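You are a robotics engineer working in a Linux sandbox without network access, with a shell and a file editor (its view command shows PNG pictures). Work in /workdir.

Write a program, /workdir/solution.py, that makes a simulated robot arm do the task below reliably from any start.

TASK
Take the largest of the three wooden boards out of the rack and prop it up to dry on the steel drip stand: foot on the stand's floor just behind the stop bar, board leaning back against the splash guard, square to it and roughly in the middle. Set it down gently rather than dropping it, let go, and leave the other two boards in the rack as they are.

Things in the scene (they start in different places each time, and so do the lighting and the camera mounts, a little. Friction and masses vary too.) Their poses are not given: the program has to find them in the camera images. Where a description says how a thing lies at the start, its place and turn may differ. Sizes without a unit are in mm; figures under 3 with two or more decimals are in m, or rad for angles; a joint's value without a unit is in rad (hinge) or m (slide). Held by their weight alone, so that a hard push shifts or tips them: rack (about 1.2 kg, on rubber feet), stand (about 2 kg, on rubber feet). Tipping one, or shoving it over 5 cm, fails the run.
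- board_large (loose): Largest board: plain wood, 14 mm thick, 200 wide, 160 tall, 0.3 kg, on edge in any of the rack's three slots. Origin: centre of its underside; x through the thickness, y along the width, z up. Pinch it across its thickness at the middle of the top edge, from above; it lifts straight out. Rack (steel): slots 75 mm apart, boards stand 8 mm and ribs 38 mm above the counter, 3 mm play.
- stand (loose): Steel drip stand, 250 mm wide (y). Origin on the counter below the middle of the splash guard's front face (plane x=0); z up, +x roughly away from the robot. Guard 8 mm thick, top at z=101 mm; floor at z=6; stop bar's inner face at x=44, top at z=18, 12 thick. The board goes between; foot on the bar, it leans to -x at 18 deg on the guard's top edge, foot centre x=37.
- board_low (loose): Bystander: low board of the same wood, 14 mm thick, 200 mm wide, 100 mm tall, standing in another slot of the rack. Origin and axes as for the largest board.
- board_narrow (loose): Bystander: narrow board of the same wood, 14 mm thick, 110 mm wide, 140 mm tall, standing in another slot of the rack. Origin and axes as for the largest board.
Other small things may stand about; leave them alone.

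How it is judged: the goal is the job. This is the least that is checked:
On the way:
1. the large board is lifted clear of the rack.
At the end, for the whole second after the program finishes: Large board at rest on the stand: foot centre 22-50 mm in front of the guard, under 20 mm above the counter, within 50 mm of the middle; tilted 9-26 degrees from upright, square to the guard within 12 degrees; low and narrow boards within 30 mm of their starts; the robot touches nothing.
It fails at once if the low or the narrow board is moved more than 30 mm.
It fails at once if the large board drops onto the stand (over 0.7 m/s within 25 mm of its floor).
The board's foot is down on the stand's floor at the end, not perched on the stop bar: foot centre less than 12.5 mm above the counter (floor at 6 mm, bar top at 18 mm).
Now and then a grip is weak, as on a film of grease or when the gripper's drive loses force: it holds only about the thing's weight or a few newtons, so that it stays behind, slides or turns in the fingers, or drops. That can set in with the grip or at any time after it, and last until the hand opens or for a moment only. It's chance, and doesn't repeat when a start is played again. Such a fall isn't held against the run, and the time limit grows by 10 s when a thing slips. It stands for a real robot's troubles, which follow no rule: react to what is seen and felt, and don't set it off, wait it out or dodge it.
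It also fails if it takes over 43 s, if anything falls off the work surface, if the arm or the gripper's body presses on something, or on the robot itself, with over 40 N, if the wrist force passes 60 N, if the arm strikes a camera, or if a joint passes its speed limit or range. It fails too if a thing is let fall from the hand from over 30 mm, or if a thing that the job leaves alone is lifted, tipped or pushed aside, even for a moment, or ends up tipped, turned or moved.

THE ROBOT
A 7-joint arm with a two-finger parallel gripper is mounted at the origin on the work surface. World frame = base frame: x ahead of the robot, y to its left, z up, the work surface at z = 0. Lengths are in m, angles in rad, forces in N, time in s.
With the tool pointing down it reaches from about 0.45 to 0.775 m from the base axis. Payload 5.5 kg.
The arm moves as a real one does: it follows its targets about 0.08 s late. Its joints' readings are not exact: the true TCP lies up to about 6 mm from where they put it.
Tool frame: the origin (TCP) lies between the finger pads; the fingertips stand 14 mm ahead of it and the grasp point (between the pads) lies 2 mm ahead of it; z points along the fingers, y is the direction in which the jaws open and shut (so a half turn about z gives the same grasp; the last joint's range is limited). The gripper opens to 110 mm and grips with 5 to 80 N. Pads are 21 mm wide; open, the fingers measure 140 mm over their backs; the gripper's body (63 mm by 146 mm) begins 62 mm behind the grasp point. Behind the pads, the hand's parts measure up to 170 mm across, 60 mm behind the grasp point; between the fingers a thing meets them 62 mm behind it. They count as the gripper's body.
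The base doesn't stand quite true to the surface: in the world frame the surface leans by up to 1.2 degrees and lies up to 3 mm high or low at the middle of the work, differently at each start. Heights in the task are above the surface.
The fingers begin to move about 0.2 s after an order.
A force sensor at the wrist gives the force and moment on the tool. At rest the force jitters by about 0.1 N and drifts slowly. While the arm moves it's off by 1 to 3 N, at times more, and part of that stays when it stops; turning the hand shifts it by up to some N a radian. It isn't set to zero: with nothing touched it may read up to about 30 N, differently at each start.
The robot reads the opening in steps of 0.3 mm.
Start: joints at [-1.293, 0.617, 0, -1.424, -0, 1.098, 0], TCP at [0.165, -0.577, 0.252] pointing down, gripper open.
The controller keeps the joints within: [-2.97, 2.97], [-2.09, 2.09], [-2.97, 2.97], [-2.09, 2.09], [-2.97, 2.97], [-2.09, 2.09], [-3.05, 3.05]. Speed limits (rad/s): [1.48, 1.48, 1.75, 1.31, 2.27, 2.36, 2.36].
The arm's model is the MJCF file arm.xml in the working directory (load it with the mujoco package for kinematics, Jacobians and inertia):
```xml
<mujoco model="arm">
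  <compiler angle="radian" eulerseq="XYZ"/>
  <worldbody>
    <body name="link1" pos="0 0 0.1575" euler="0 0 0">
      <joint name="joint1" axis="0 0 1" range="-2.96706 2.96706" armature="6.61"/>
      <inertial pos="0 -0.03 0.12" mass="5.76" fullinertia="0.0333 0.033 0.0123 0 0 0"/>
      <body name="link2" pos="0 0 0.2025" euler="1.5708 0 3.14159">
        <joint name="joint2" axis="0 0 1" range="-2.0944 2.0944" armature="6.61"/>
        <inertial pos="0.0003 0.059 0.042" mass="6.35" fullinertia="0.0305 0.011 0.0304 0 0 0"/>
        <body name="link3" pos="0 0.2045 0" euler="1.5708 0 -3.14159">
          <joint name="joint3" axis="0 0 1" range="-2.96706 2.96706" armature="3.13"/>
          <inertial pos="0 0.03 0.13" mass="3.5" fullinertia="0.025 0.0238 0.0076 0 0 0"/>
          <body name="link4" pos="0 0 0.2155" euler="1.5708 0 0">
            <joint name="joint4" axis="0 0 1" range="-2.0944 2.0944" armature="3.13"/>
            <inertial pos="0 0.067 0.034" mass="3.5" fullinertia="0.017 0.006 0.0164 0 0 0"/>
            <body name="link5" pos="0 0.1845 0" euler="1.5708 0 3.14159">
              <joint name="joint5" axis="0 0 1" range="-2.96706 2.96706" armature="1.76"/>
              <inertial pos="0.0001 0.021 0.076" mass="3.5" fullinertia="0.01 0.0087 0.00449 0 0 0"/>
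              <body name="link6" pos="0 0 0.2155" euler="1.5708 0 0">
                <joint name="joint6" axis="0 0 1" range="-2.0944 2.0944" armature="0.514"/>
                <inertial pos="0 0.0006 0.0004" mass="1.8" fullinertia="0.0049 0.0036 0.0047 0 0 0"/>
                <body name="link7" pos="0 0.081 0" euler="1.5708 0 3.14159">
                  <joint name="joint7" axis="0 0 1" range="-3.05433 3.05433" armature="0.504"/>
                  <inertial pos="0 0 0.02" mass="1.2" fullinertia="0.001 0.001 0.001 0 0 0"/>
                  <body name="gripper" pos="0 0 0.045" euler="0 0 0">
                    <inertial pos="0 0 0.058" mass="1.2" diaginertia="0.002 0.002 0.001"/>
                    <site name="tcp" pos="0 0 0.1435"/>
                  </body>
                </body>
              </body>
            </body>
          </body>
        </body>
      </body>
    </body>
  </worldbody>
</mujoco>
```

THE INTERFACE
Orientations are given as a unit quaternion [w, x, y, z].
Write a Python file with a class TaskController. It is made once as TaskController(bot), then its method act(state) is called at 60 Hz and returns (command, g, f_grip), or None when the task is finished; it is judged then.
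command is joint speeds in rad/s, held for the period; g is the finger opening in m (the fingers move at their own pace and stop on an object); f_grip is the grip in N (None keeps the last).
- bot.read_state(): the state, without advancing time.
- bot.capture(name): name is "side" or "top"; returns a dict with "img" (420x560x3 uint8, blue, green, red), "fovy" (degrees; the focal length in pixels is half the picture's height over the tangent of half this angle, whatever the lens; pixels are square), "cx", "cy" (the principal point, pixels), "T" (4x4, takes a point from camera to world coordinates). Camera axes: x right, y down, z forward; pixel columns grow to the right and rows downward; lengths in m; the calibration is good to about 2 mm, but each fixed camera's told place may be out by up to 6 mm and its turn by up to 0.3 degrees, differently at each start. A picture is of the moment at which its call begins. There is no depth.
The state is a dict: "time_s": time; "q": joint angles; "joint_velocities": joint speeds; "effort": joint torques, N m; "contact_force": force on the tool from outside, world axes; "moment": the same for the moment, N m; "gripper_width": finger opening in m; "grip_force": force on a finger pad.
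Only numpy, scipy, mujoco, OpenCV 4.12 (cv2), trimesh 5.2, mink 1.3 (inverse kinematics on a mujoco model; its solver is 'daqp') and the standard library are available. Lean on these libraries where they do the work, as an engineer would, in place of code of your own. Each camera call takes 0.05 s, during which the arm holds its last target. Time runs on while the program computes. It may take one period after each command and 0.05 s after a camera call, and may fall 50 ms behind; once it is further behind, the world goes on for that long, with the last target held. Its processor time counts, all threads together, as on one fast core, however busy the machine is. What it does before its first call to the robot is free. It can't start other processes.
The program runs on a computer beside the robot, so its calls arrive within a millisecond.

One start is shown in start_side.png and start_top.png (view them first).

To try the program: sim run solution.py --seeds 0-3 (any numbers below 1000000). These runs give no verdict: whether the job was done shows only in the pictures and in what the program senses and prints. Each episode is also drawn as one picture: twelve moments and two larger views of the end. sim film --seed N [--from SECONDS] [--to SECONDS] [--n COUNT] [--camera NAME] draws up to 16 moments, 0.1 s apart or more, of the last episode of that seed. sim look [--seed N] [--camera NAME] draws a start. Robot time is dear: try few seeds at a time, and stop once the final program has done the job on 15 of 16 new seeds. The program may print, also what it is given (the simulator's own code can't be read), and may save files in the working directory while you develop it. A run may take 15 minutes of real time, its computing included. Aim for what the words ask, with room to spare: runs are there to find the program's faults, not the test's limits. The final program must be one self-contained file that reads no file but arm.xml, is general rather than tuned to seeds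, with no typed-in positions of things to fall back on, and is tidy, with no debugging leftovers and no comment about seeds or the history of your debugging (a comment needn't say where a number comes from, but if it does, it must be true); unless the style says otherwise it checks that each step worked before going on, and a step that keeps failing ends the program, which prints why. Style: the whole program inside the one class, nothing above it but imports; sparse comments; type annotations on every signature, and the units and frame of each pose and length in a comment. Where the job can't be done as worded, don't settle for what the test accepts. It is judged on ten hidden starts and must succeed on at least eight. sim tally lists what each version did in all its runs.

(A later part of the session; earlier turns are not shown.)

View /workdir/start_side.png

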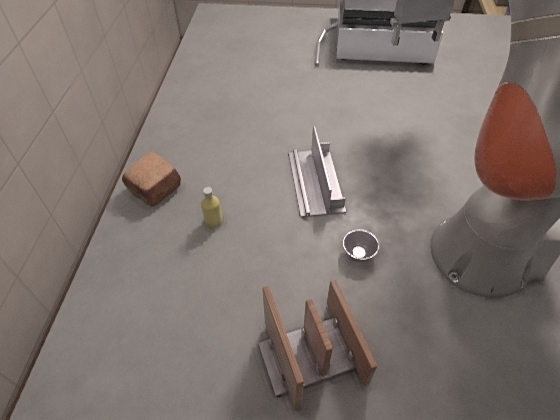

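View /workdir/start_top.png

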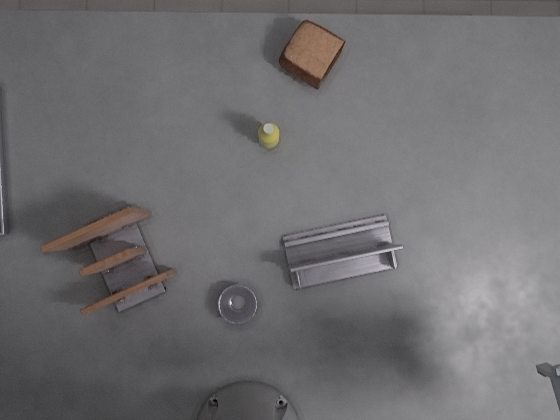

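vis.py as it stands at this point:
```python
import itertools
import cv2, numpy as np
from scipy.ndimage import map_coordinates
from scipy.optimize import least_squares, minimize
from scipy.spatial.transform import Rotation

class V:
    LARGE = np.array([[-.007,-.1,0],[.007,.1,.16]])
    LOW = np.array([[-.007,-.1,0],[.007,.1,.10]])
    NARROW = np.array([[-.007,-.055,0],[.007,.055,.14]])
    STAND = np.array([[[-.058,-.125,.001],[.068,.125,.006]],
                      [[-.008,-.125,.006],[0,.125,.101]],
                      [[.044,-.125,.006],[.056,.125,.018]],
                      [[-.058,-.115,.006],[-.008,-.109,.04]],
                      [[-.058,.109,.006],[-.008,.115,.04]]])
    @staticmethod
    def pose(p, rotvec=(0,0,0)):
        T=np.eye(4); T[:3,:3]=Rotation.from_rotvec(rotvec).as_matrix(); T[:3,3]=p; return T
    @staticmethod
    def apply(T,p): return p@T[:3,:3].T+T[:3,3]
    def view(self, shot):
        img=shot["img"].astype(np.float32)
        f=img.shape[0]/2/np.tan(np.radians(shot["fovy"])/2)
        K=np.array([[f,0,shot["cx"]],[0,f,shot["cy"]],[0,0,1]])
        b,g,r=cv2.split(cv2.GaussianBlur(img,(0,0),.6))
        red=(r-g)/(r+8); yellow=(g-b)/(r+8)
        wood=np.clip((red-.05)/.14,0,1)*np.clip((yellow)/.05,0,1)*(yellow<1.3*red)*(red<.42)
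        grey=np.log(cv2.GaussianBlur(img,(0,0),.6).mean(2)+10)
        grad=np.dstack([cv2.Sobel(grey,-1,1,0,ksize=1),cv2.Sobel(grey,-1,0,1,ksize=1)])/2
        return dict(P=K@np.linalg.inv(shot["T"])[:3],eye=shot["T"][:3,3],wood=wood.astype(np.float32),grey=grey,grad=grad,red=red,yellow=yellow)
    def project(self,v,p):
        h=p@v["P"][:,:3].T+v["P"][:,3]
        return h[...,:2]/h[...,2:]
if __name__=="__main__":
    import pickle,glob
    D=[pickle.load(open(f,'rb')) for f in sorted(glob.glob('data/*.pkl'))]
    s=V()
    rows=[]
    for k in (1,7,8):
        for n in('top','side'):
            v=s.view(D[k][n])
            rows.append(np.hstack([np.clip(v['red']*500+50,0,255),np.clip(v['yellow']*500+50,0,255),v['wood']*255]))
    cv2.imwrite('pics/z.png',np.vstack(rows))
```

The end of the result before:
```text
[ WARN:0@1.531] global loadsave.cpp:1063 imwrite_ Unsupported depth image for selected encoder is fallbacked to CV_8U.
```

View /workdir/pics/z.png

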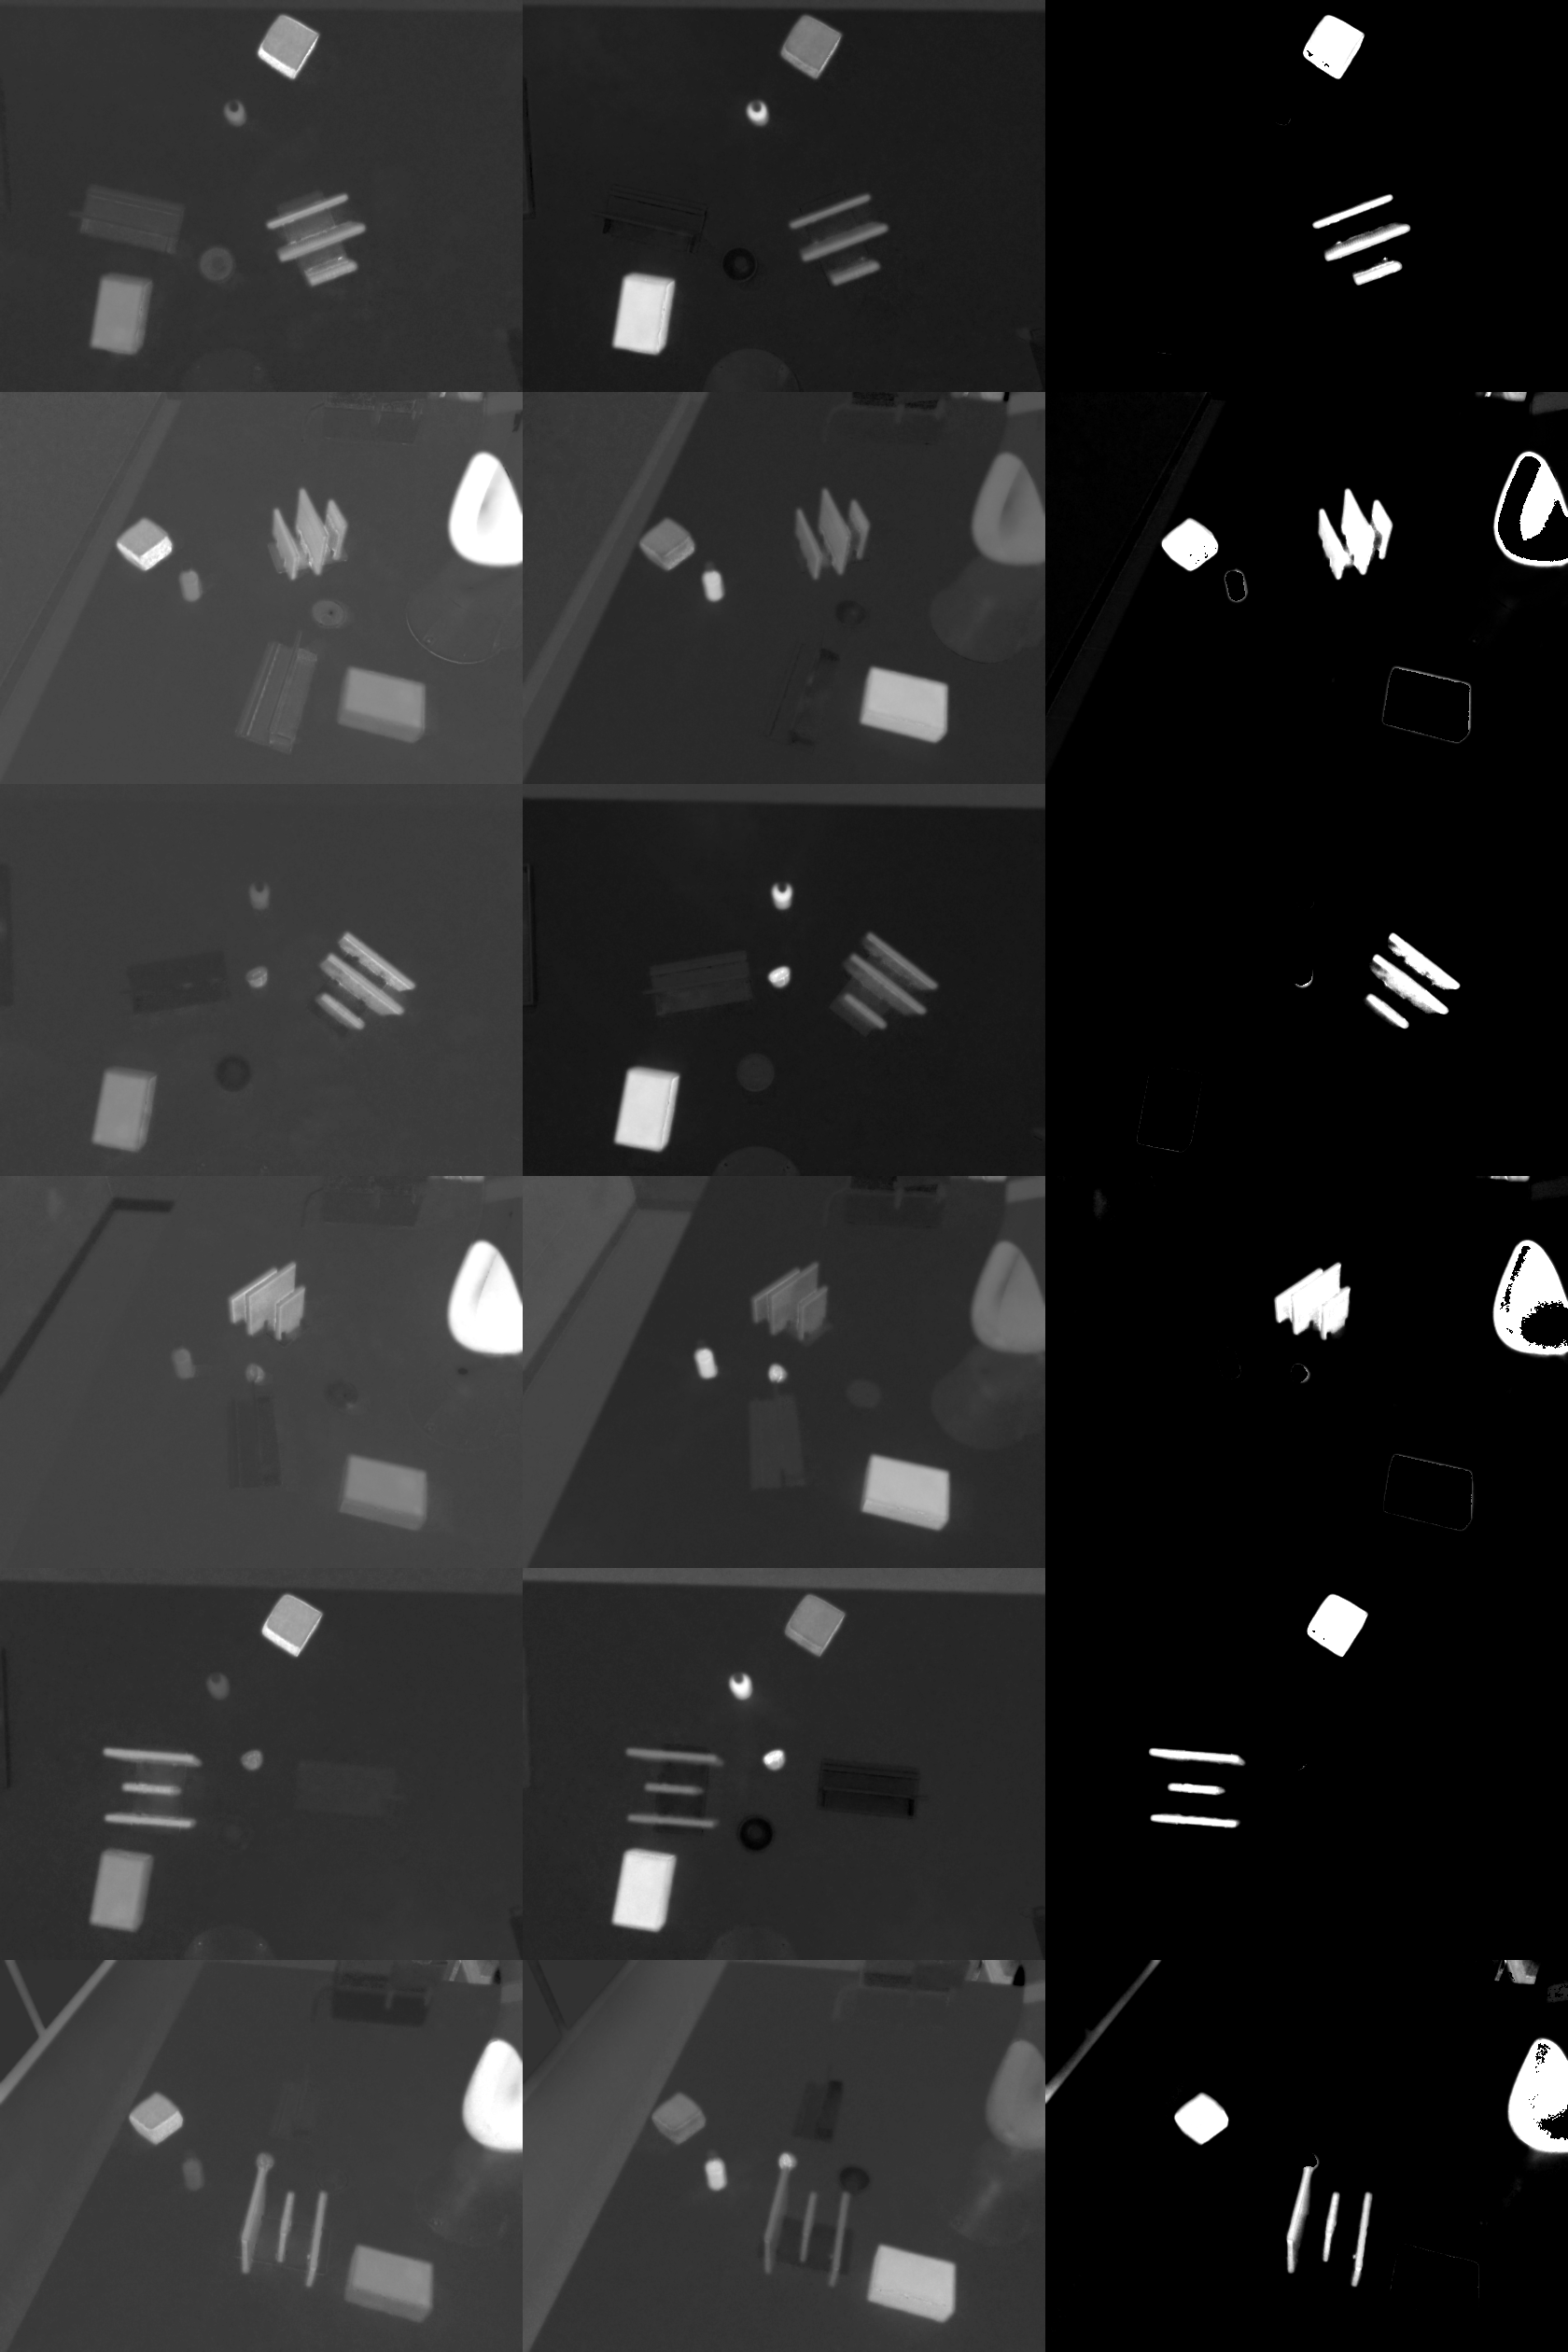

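```bash
cd /workdir; cat > vis.py <<'E'
import itertools
import cv2, numpy as np
from scipy.ndimage import map_coordinates
from scipy.optimize import least_squares, minimize
from scipy.spatial.transform import Rotation

class V:
    LARGE = np.array([[-.007,-.1,0],[.007,.1,.16]])
    LOW = np.array([[-.007,-.1,0],[.007,.1,.10]])
    NARROW = np.array([[-.007,-.055,0],[.007,.055,.14]])
    STAND = np.array([[[-.058,-.125,.001],[.068,.125,.006]],
                      [[-.008,-.125,.006],[0,.125,.101]],
                      [[.044,-.125,.006],[.056,.125,.018]],
                      [[-.058,-.115,.006],[-.008,-.109,.04]],
                      [[-.058,.109,.006],[-.008,.115,.04]]])
    CELL=.0025
    @staticmethod
    def pose(p=(0,0,0), rotvec=(0,0,0)):
        T=np.eye(4); T[:3,:3]=cv2.Rodrigues(np.array(rotvec,float))[0]; T[:3,3]=p; return T
    @staticmethod
    def apply(T,p): return p@T[:3,:3].T+T[:3,3]
    def view(self, shot):
        img=cv2.GaussianBlur(shot["img"].astype(np.float32),(0,0),.6)
        f=img.shape[0]/2/np.tan(np.radians(shot["fovy"])/2)
        K=np.array([[f,0,shot["cx"]],[0,f,shot["cy"]],[0,0,1]])
        white=np.median(img[::8,::8].reshape(-1,3),axis=0)
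        b,g,r=cv2.split(img*(white.mean()/white))
        red=(r-g)/(r+8); yellow=(g-b)/(r+8)
        wood=np.clip(red/.25,0,1)*np.clip(yellow/.04,0,1)*np.clip((1.5*red-yellow)/.05,0,1)
        grey=np.log(b+g+r+30)
        grad=np.dstack([cv2.Sobel(grey,-1,1,0,ksize=1),cv2.Sobel(grey,-1,0,1,ksize=1)])/2
        plain=cv2.dilate(((red>.12)|(yellow>.2)).astype(np.uint8),np.ones((7,7),np.uint8))==0
        return dict(P=K@np.linalg.inv(shot["T"])[:3],eye=shot["T"][:3,3],wood=wood,grad=grad*plain[...,None],shift=np.zeros(2))
    def project(self,v,p):
        h=p@v["P"][:,:3].T+v["P"][:,3]
        return h[...,:2]/h[...,2:]+v["shift"]
    @staticmethod
    def sample(img,uv):
        uv=uv.astype(np.float32)
        return cv2.remap(img,uv if uv.ndim==3 else uv[None],None,cv2.INTER_LINEAR).reshape(uv.shape[:-1]+img.shape[2:])
    def rectify(self,v,img,frame,z,cell,size):
        # rows run along frame x, columns along y; centred on frame origin
        G=np.array([[0,cell,-cell*size[0]/2],[cell,0,-cell*size[1]/2],[0,0,z],[0,0,1]])
        return cv2.warpPerspective(img,v["P"]@frame@G,size[::-1],flags=cv2.INTER_LINEAR|cv2.WARP_INVERSE_MAP)
    def edges(self,boxes,T,v,outline):
        eye=self.apply(np.linalg.inv(T),v["eye"])
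        pts,dirs,outs=[],[],[]
        for box in boxes:
            for a,(i,j) in itertools.product(range(3),itertools.product((0,1),(0,1))):
                b,c=(a+1)%3,(a+2)%3
                facing=int((eye[b]>box[i,b])==i)+int((eye[c]>box[j,c])==j)
                if facing==0 or (outline and facing==2): continue
                n=max(2,int((box[1,a]-box[0,a])/.006))
                p=np.zeros((n,3)); p[:,a]=box[0,a]+(np.arange(n)+.5)/n*(box[1,a]-box[0,a]); p[:,b]=box[i,b]; p[:,c]=box[j,c]
                o=np.zeros(3); o[b]=2*i-1; o[c]=2*j-1
                pts.append(p); dirs.append(np.tile(np.eye(3)[a],(n,1))); outs.append(np.tile(o,(n,1)))
        p,d,o=map(np.vstack,(pts,dirs,outs))
        seen=np.ones(len(p),bool)
        for box in boxes:
            t=(box[:,None]+np.array([1e-4,-1e-4])[:,None,None]-p)/(eye-p+1e-12)
            seen&=np.maximum(t.min(0).max(1),0)>t.max(0).min(1)
        p,d,o=p[seen],d[seen],o[seen]
        uv=self.project(v,self.apply(T,p))
        n=(self.project(v,self.apply(T,p+1e-3*d))-uv)[:,::-1]*[1,-1]
        n/=np.linalg.norm(n,axis=1,keepdims=True)+1e-12
        n*=np.where(((self.project(v,self.apply(T,p+1e-3*o))-uv)*n).sum(1)<0,-1,1)[:,None]
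        return p,n
    def silhouette(self,v,boxes,T):
        m=np.zeros(v["wood"].shape,np.uint8)
        for box in boxes:
            uv=self.project(v,self.apply(T,np.array(list(itertools.product(*box.T)))))
            cv2.fillConvexPoly(m,cv2.convexHull(np.round(uv*16).astype(np.int32)),1,shift=4)
        return m
    def find_rack(self,views):
        cell,size=.005,(200,240)
        mid=np.array([.55,0,0])
        masks=[cv2.dilate(v["wood"],np.ones((3,3),np.uint8)) for v in views]
        heights=(.045,.095,.135,.158)
        hull=np.dstack([np.minimum(*[self.rectify(v,m,self.pose(mid),z,cell,size) for v,m in zip(views,masks)]) for z in heights])
        kinds=(self.LARGE,self.LOW,self.NARROW)
        best={}
        for yaw in np.radians(np.arange(-90,90,3)):
            M=cv2.getRotationMatrix2D((size[1]/2,size[0]/2),-np.degrees(yaw),1)
            layers=cv2.warpAffine(hull,M,size[::-1])
            maps=[cv2.boxFilter(layers@np.float32(np.array(heights)<k[1,2]+.008),-1,(int(2*k[1,1]/cell)|1,1),normalize=False) for k in kinds]
            for order in itertools.permutations(range(3)):
                s=maps[order[0]][:-30]+maps[order[1]][15:-15]+maps[order[2]][30:]
                _,top,_,(c,r)=cv2.minMaxLoc(s)
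                if top>best.get(order,(-1,))[0]:
                    best[order]=(top,self.pose(mid,(0,0,yaw))@self.pose(((r+15-size[0]/2)*cell,(c-size[1]/2)*cell,.008)))
        res=[]
        for order,(top,T) in best.items():
            boxes=[kinds[k]+[(i-1)*.075,0,0] for i,k in enumerate(order)]
            match=0
            for v in views:
                m=self.silhouette(v,boxes,T); x,y,w,h=cv2.boundingRect(m)
                pad=np.pad(v["wood"],20)[y:y+h+40,x:x+w+40]
                match+=cv2.matchTemplate(pad,np.pad(m[y:y+h,x:x+w],12).astype(np.float32),cv2.TM_CCOEFF_NORMED).max()/2
            res.append((match,top,order,T,boxes))
        res.sort(key=lambda r:-r[0])
        return res
    def fit_wood(self,views,boxes,T0,sigma,shift_sigma,reaches=(7,4,3,2)):
        x=np.zeros(6+2*len(views)); scale=np.r_[sigma,[shift_sigma]*(2*len(views))]
        def at(x): return T0@self.pose(x[:3]*scale[:3],x[3:6]*scale[3:6])
        for reach in reaches:
            found=[]; total=0
            T=at(x)
            for k,v in enumerate(views):
                p,n=self.edges(boxes,T,v,True)
                uv=self.project(v,self.apply(T,p))+x[6+2*k:8+2*k]*shift_sigma
                steps=np.arange(-reach-1,reach+1.1,.25)
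                prof=self.sample(v["wood"],uv[:,None]+steps[:,None]*n[:,None])
                fall=prof[:,:-8]-prof[:,8:]
                i=(fall*(1-.3*np.abs(steps[4:-4])/reach)).argmax(1)
                ok=(fall[np.arange(len(i)),i]>.25)&(i>0)&(i<fall.shape[1]-1)
                found.append((p[ok],n[ok],(uv+steps[4:-4][i,None]*n)[ok])); total+=len(p)
            def resid(x):
                T=at(x)
                return np.concatenate([((self.project(v,self.apply(T,p))+x[6+2*k:8+2*k]*shift_sigma-t)*n).sum(1) for k,(v,(p,n,t)) in enumerate(zip(views,found))])
            for _ in range(3):
                r=resid(x); w=.5/np.sqrt(1+(r/(reach/3))**2)
                J=np.array([(resid(x+d)-r)/1e-3 for d in 1e-3*np.eye(len(x))]).T*w[:,None]
                x=x-np.linalg.solve(J.T@J+np.eye(len(x)),J.T@(w*r)+x)
        r=resid(x)
        return at(x),x[6:].reshape(-1,2)*shift_sigma,np.mean(np.abs(r)<1.2)*len(r)/total,np.median(np.abs(r))
    def find_stand(self,views):
        v=views[0]; cell,size=.0025,(240,480); mid=np.array([.58,0,0])
        lines=((.006,(self.STAND[0,0,0],self.STAND[0,1,0])),(.018,(.044,.056)),(.101,(-.008,0)))
        cands=[]
        for yaw in np.radians(np.arange(-50,50.1,2)):
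            F=self.pose(mid,(0,0,yaw))
            uv=self.project(v,self.apply(F,np.array([[0,0,0],[.01,0,0],[0,.01,0]])))
            ax=(uv[1:]-uv[0]); ax=np.float32(ax/np.linalg.norm(ax,axis=1,keepdims=True))
            g=np.minimum(np.abs(cv2.transform(v["grad"],ax)),.06)
            across=g[...,0]-g[...,1]
            s=np.zeros(size,np.float32)
            for z,xs in lines:
                layer=self.rectify(v,across,F,z,cell,size)
                long=cv2.blur(layer,(101,1))
                for x in xs: s+=np.roll(long,-round(x/cell),0)
                if z==.006:
                    end=cv2.blur(-layer,(1,49))
                    s+=.5*(np.roll(end,(-2,50),(0,1))+np.roll(end,(-2,-50),(0,1)))
            _,top,_,(c,r)=cv2.minMaxLoc(s)
            cands.append((top,F@self.pose(((r-size[0]/2)*cell,(c-size[1]/2)*cell,0))))
        cands.sort(key=lambda c:-c[0])
        return cands
    def edge_score(self,v,uv,n):
        g=np.abs((self.sample(v["grad"],uv)*n).sum(-1))
        return (g/(g+.05)).mean(-1)
    def fit_stand(self,views,T0,boxes=None):
        boxes=self.STAND if boxes is None else boxes
        E=[self.edges(boxes,T0,v,False) for v in views]
        grid=np.array(list(itertools.product(np.arange(-8,8.1,.5),repeat=2)))
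        sh=[]
        for v,(p,n) in zip(views,E):
            uv=self.project(v,self.apply(T0,p))
            sh.append(grid[(self.edge_score(v,uv+grid[:,None],n)-3e-4*(grid**2).sum(1)).argmax()])
        def at(x): return T0@self.pose((0,0,0),x[:3]*.01)
        def cost(x):
            T=at(x)
            return -sum(self.edge_score(v,self.project(v,self.apply(T,p))+x[3+2*k:5+2*k],n) for k,(v,(p,n)) in enumerate(zip(views,E)))+.004*(x[:2]**2).sum()
        x0=np.r_[0,0,0,np.ravel(sh)]
        r=minimize(cost,x0,method="Nelder-Mead",options=dict(initial_simplex=x0+np.vstack([np.zeros(7),.7*np.eye(7)]),xatol=.05,fatol=1e-4,maxfev=400))
        T=at(r.x); sh=r.x[3:].reshape(2,2)
        target=np.array([self.project(v,T[:3,3]) for v in views])+sh
        def miss(p): return target-np.array([self.project(v,p) for v in views])
        T[:3,3]=least_squares(lambda p:np.r_[miss(p).ravel()/1.8,p[2]/.004],T[:3,3]).x
        return T,miss(T[:3,3]),-r.fun/2

def draw(s,v,img,boxes,T,sh,outline,col,S=4):
    p,n=s.edges(boxes,T,v,outline)
    for u in s.project(v,s.apply(T,p))+sh: cv2.circle(img,tuple(np.round((u+.5)*S-.5).astype(int).tolist()),1,col,-1)
if __name__=="__main__":
    import pickle,glob,time
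    cv2.setNumThreads(1)
    np.set_printoptions(precision=4,suppress=True,linewidth=200)
    D=[pickle.load(open(f,'rb')) for f in sorted(glob.glob('data/*.pkl'))]
    s=V(); rows=[]; out=[]
    for k,d in enumerate(D):
        t0=time.time()
        views=[s.view(d[n]) for n in('top','side')]
        res=s.find_rack(views); t1=time.time()
        _,_,order,T,boxes=res[0]
        R,sh,sup,med=s.fit_wood(views,boxes,T,[.02,.02,.004,.012,.012,.1],1.8); t2=time.time()
        c=s.find_stand(views); t3=time.time()
        fits=[s.fit_stand(views,cc[1]) for cc in c[:3]]
        S,ssh,sc=max(fits,key=lambda f:f[2]); t4=time.time()
        rv=lambda T:np.degrees(Rotation.from_matrix(T[:3,:3]).as_rotvec()).round(1)
        print(k,order,[round(float(r[0]),2) for r in res[:3]],R[:3,3],rv(R),sh.ravel().round(1),round(sup,2),round(med,2),np.diff([t0,t1,t2,t3,t4]).round(2))
        print('    stand',S[:3,3],'r',np.hypot(*S[:2,3]).round(3),rv(S),ssh.ravel().round(1),np.round([f[2] for f in fits],2),np.round([f[0][0,3] for f in fits],4),round(c[0][0],3))
        out.append((S,ssh))
        row=[]
        for i,n in enumerate(('top','side')):
            img=cv2.resize(d[n]['img'],None,fx=3,fy=3,interpolation=cv2.INTER_CUBIC)
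            draw(s,views[i],img,boxes,R,sh[i],True,(0,255,0),3); draw(s,views[i],img,s.STAND,S,ssh[i],False,(0,0,255),3)
            img=cv2.copyMakeBorder(img,240,240,240,240,0)
            for TT in (R,S):
                u,w=(s.project(views[i],TT[:3,3]+[0,0,.05])*3).astype(int)+240
                row.append(img[w-220:w+220,u-220:u+220])
        rows.append(np.hstack(row))
    pickle.dump(out,open('stands.pk','wb'))
    for j in range(3): cv2.imwrite(f'pics/z{j}.png',np.vstack(rows[4*j:4*j+4]))
E
OMP_NUM_THREADS=1 python vis.py
```

View /workdir/pics/z0.png

```text
0 (1, 0, 2) [0.9, 0.8, 0.77] [ 0.517  -0.3365  0.0094] [-0.1  0.1 13.9] [-0.6 -0.1  0.3 -0.8] 0.91 0.27 [0.46 0.07 0.51 0.88]
    stand [ 0.5577  0.2203 -0.0001] r 0.6 [-0.1 -0.3 -3.1] [ 0.1  1.  -0.9 -0. ] [0.55 0.56 0.56] [0.5578 0.5577 0.5577] 0.233
1 (2, 0, 1) [0.9, 0.78, 0.71] [ 0.3983 -0.2148  0.0058] [ 0.2 -1.2 22.1] [ 0.5 -0.  -1.   1.9] 0.81 0.29 [0.29 0.04 0.58 0.74]
    stand [ 0.4368  0.2563 -0.0009] r 0.506 [ -0.    0.1 -11.8] [ 0.6  0.6 -0.6  0.5] [0.59 0.54 0.58] [0.4368 0.4326 0.4352] 0.219
2 (0, 2, 1) [0.93, 0.83, 0.75] [0.5188 0.1405 0.0088] [  0.2   0.5 -13.9] [-0.8 -0.3  0.8  0.1] 0.9 0.24 [0.26 0.04 0.49 0.41]
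    stand [ 0.5163 -0.2415 -0.0009] r 0.57 [0.4 0.  7.8] [ 0.5 -0.3  0.3  1. ] [0.55 0.52 0.54] [0.5163 0.5182 0.5164] 0.262
3 (0, 1, 2) [0.92, 0.86, 0.79] [0.4529 0.3271 0.0123] [ 0.  -0.6  5.6] [ 0.6  0.1 -1.3 -0.4] 0.89 0.28 [0.31 0.04 0.46 0.5 ]
    stand [ 0.4462 -0.3367 -0.0017] r 0.559 [  0.2  -0.7 -15.3] [ 1.   0.3 -0.6  1.8] [0.57 0.55 0.53] [0.4462 0.4456 0.4494] 0.222
4 (0, 2, 1) [0.89, 0.71, 0.71] [0.599  0.3486 0.008 ] [-0.   0.8 -3.2] [-1.7 -0.   0.5 -0.6] 0.75 0.25 [0.33 0.07 0.68 0.94]
    stand [ 0.4817 -0.1498 -0.0009] r 0.504 [ -0.   -0.1 -11.1] [ 0.6  0.7 -1.   0.7] [0.56 0.56 0.5 ] [0.4813 0.4817 0.4838] 0.194
5 (2, 1, 0) [0.91, 0.76, 0.76] [ 0.482  -0.3286  0.0032] [  0.1   0.1 -22.4] [-0.4  1.  -1.1  0.9] 0.84 0.26 [0.36 0.07 0.66 0.77]
    stand [ 0.6314  0.2218 -0.0017] r 0.669 [ -0.2  -0.1 -15.9] [ 1.3  0.3 -0.4  1.2] [0.56 0.56 0.55] [0.6314 0.6324 0.6344] 0.222
6 (0, 1, 2) [0.91, 0.83, 0.77] [0.4967 0.2154 0.0098] [-0.   0.9 13.5] [0.3 1.3 0.5 0. ] 0.87 0.5 [0.27 0.07 0.58 0.59]
    stand [ 0.5596 -0.2278 -0.001 ] r 0.604 [ 0.1 -0.3 -5.5] [ 0.6  0.3 -0.5  1. ] [0.54 0.54 0.54] [0.5596 0.5596 0.5598] 0.234
7 (2, 0, 1) [0.91, 0.74, 0.73] [ 0.5174 -0.2856  0.003 ] [  0.8   0.7 -36.4] [-0.6  1.3 -0.8  0.8] 0.69 0.33 [0.26 0.04 0.45 0.58]
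    stand [ 0.5137  0.1544 -0.0003] r 0.536 [-0.1 -0.7 11.1] [ 0.2  0.6 -0.6  0.1] [0.57 0.59 0.53] [0.5139 0.5137 0.5117] 0.224
8 (1, 2, 0) [0.9, 0.82, 0.76] [0.4547 0.1854 0.0108] [ 0.   0.6 -3.3] [-1.2 -0.4  0.7 -0.9] 0.83 0.23 [0.27 0.04 0.45 0.78]
    stand [ 0.4609 -0.2914  0.0012] r 0.545 [ 0.4 -0.4 -4.3] [-0.7 -0.2  0.4 -1.2] [0.59 0.59 0.58] [0.4609 0.4611 0.461 ] 0.238
9 (1, 0, 2) [0.89, 0.82, 0.76] [ 0.5203 -0.1849  0.0078] [0.  0.9 9.5] [ 0.9 -0.6  1.2  1.5] 0.86 0.21 [0.37 0.07 0.64 0.47]
    stand [ 0.4976  0.2076 -0.0017] r 0.539 [-0.2  0.  14.3] [ 1.  -2.   1.8  1.4] [0.57 0.53 0.53] [0.4976 0.5002 0.5007] 0.243
10 (1, 2, 0) [0.89, 0.81, 0.77] [0.4846 0.166  0.0097] [0.2 1.1 2.1] [-0.5  1.4 -0.5 -0.5] 0.82 0.26 [0.3  0.07 0.49 0.57]
    stand [ 0.4445 -0.3253  0.0004] r 0.551 [ 0.   0.3 11.6] [-0.2  0.9 -1.  -0.6] [0.55 0.54 0.53] [0.4445 0.445  0.4412] 0.24
11 (0, 2, 1) [0.93, 0.79, 0.73] [0.5004 0.1899 0.0057] [ -0.4  -1.  -39.6] [-0.5  2.7 -3.4  0. ] 0.85 0.26 [0.29 0.05 0.53 0.96]
    stand [ 0.4883 -0.2545  0.0004] r 0.551 [ -0.    0.1 -12.9] [-0.2  2.2 -2.6 -0.6] [0.49 0.5  0.46] [0.4857 0.4883 0.4874] 0.18
```

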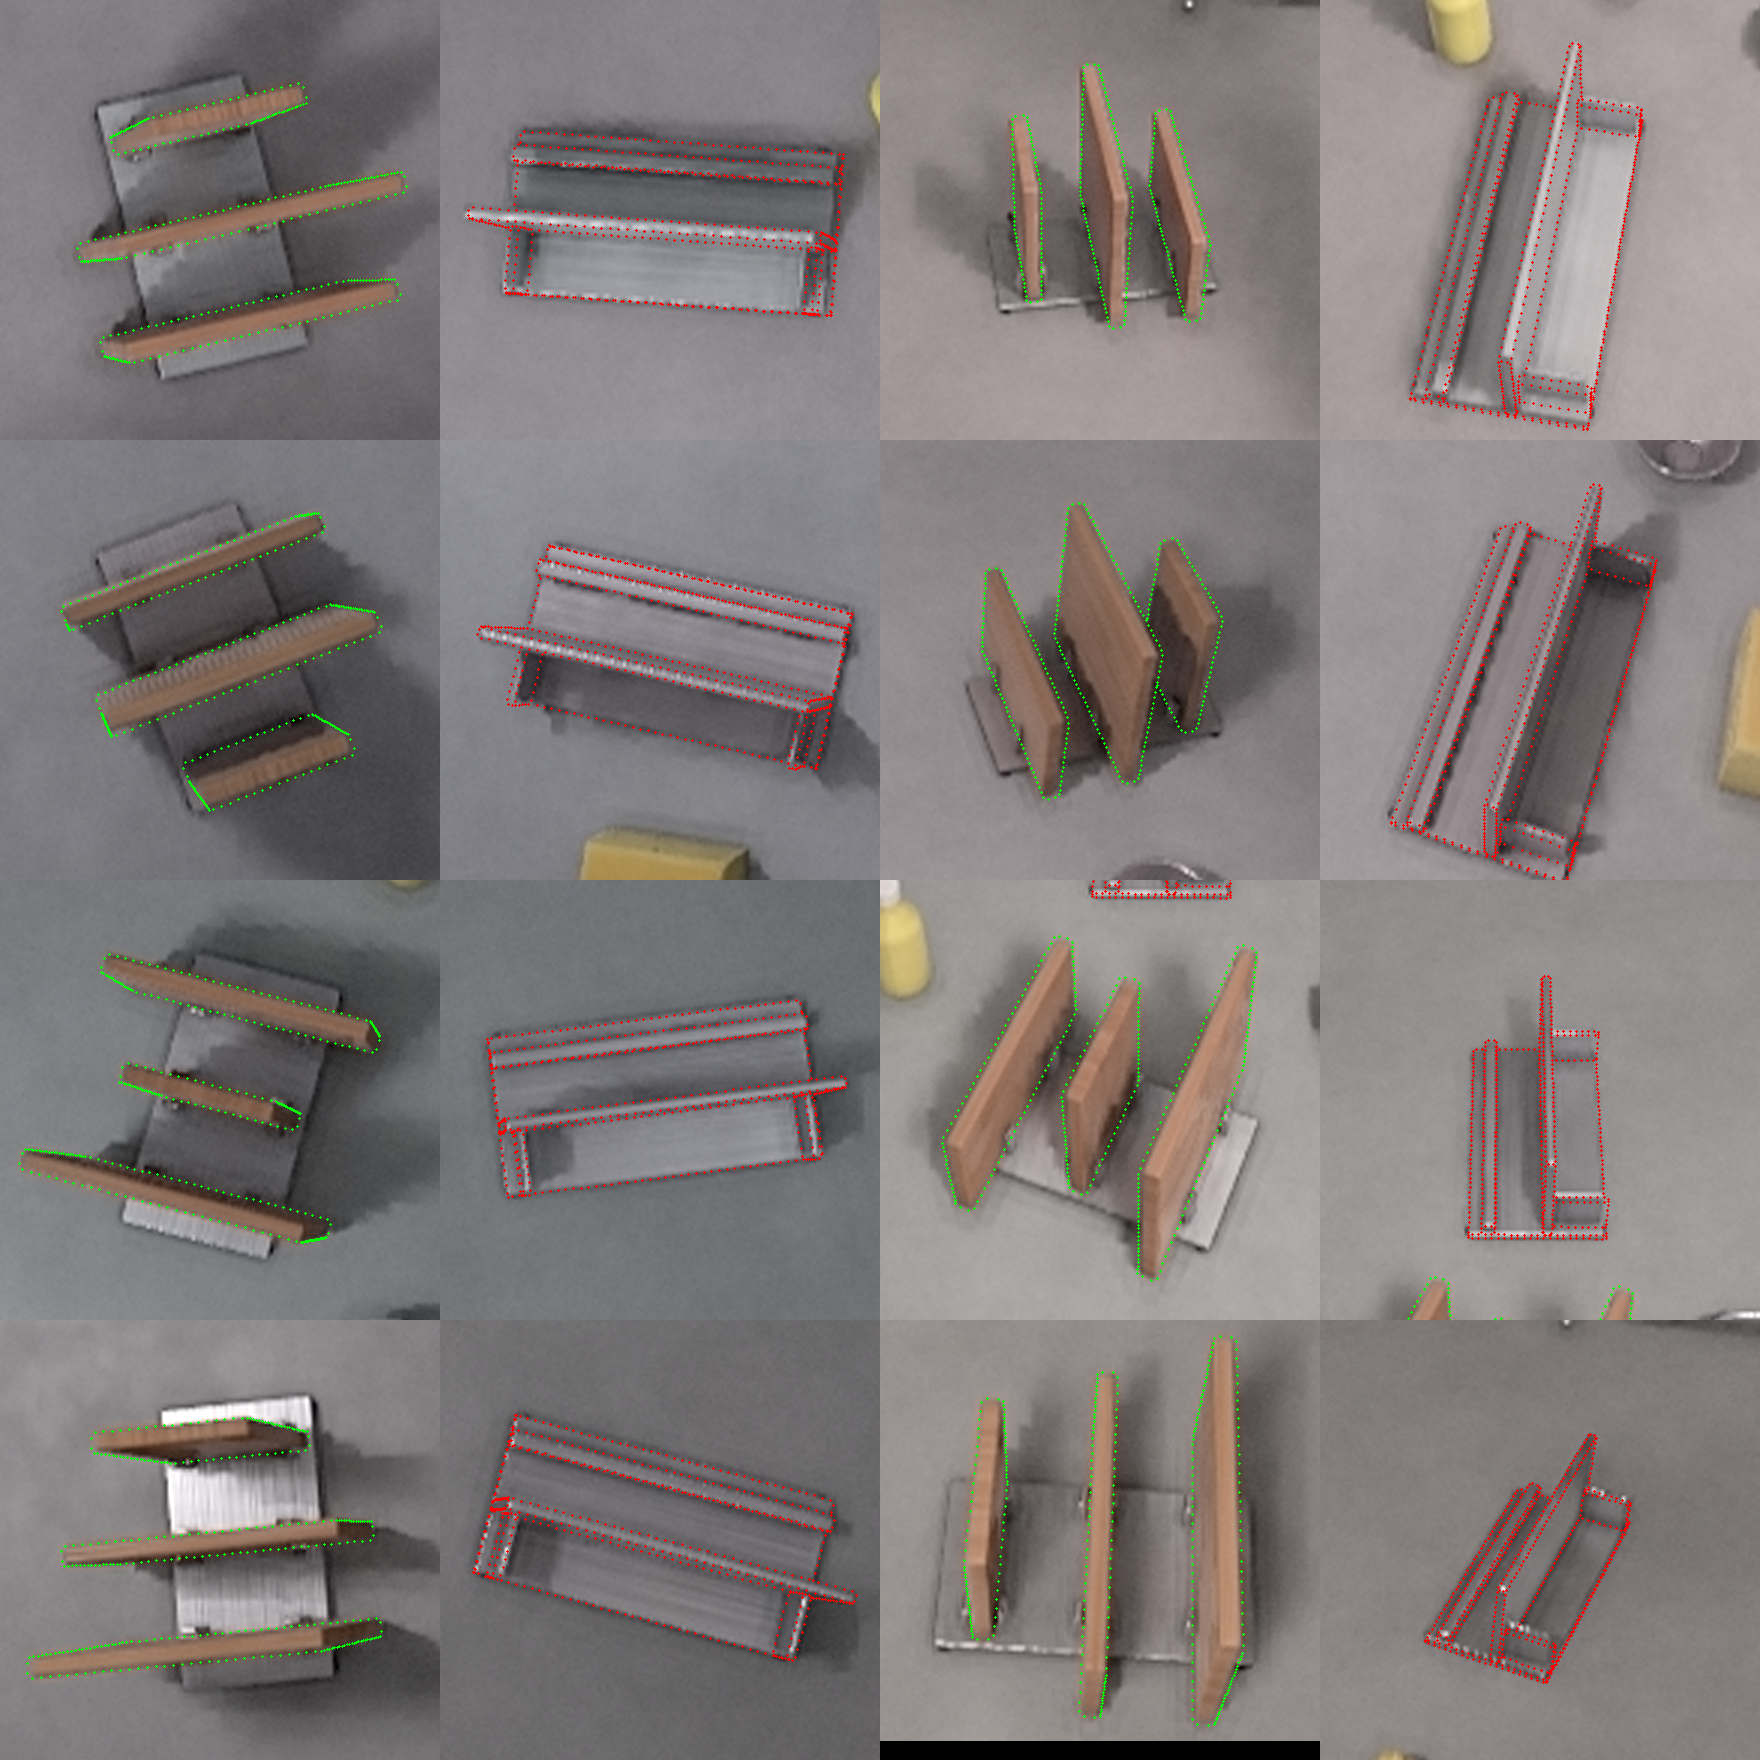

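```bash
cd /workdir; cat > geo.py <<'E'
from vis import *
import pickle,glob
D=[pickle.load(open(f,'rb')) for f in sorted(glob.glob('data/*.pkl'))]
s=V(); VS=[[s.view(d[n]) for n in('top','side')] for d in D]
F=pickle.load(open('stands.pk','rb'))
def mk(g):
    b,f,z0,yi,yo,h,gb=g
    return np.array([[[b,-.125,z0],[f,.125,.006]],V.STAND[1],V.STAND[2],[[gb,-yo,.006],[-.008,-yi,h]],[[gb,yi,.006],[-.008,yo,h]]])
g=np.array([-.058,.068,.001,.109,.115,.04,-.058])
def sc(g):
    B=mk(g); t=0
    for vs,(S,sh) in zip(VS,F):
        for v,h in zip(vs,sh):
            p,n=s.edges(B,S,v,False); t+=s.edge_score(v,s.project(v,s.apply(S,p))+h,n)
    return t/24
for it in range(2):
    for i in range(7):
        ds=np.arange(-4,4.1,1)*.001
        r=[sc(g+np.eye(7)[i]*d) for d in ds]; g[i]+=ds[np.argmax(r)]; print(i,np.round(r,3))
    print(g)
    F=[s.fit_stand(vs,S,mk(g))[:2] for vs,(S,_) in zip(VS,F)]
E
OMP_NUM_THREADS=1 python geo.py
cat > reach.py <<'E'
import numpy as np
for r in (.49,.5,.52,.55):
  for th in (12,18):
    t=np.radians(th); L=.135+.2695
    w=np.array([r+.037-L*np.sin(t),.008+L*np.cos(t)-.36]); d=np.linalg.norm(w)
    print(r,th,np.arccos((d*d-.42**2-.4**2)/(2*.42*.4)).round(3))
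E
python reach.py
```

View /workdir/pics/z2.png

```text
0 [0.544 0.538 0.54  0.552 0.559 0.558 0.557 0.552 0.545]
1 [0.546 0.544 0.55  0.555 0.559 0.557 0.553 0.552 0.552]
2 [0.557 0.557 0.557 0.558 0.559 0.558 0.558 0.558 0.558]
3 [0.557 0.558 0.558 0.558 0.559 0.557 0.555 0.555 0.555]
4 [0.558 0.559 0.559 0.559 0.559 0.557 0.555 0.555 0.555]
5 [0.557 0.557 0.558 0.558 0.559 0.559 0.559 0.559 0.558]
6 [0.554 0.555 0.556 0.558 0.559 0.559 0.559 0.56  0.561]
[-0.058  0.068  0.001  0.109  0.114  0.041 -0.054]
0 [0.548 0.543 0.547 0.559 0.566 0.567 0.565 0.559 0.551]
1 [0.555 0.552 0.559 0.565 0.567 0.565 0.563 0.56  0.561]
2 [0.566 0.566 0.566 0.567 0.567 0.567 0.567 0.567 0.567]
3 [0.565 0.566 0.566 0.567 0.567 0.565 0.564 0.563 0.564]
4 [0.566 0.566 0.566 0.567 0.567 0.565 0.563 0.562 0.561]
5 [0.564 0.565 0.566 0.567 0.567 0.567 0.567 0.567 0.566]
6 [0.564 0.564 0.564 0.565 0.567 0.567 0.567 0.566 0.564]
[-0.057  0.068  0.001  0.108  0.114  0.041 -0.054]
0.49 12 1.995
0.49 18 2.114
0.5 12 1.966
0.5 18 2.086
0.52 12 1.907
0.52 18 2.029
0.55 12 1.816
0.55 18 1.942
```

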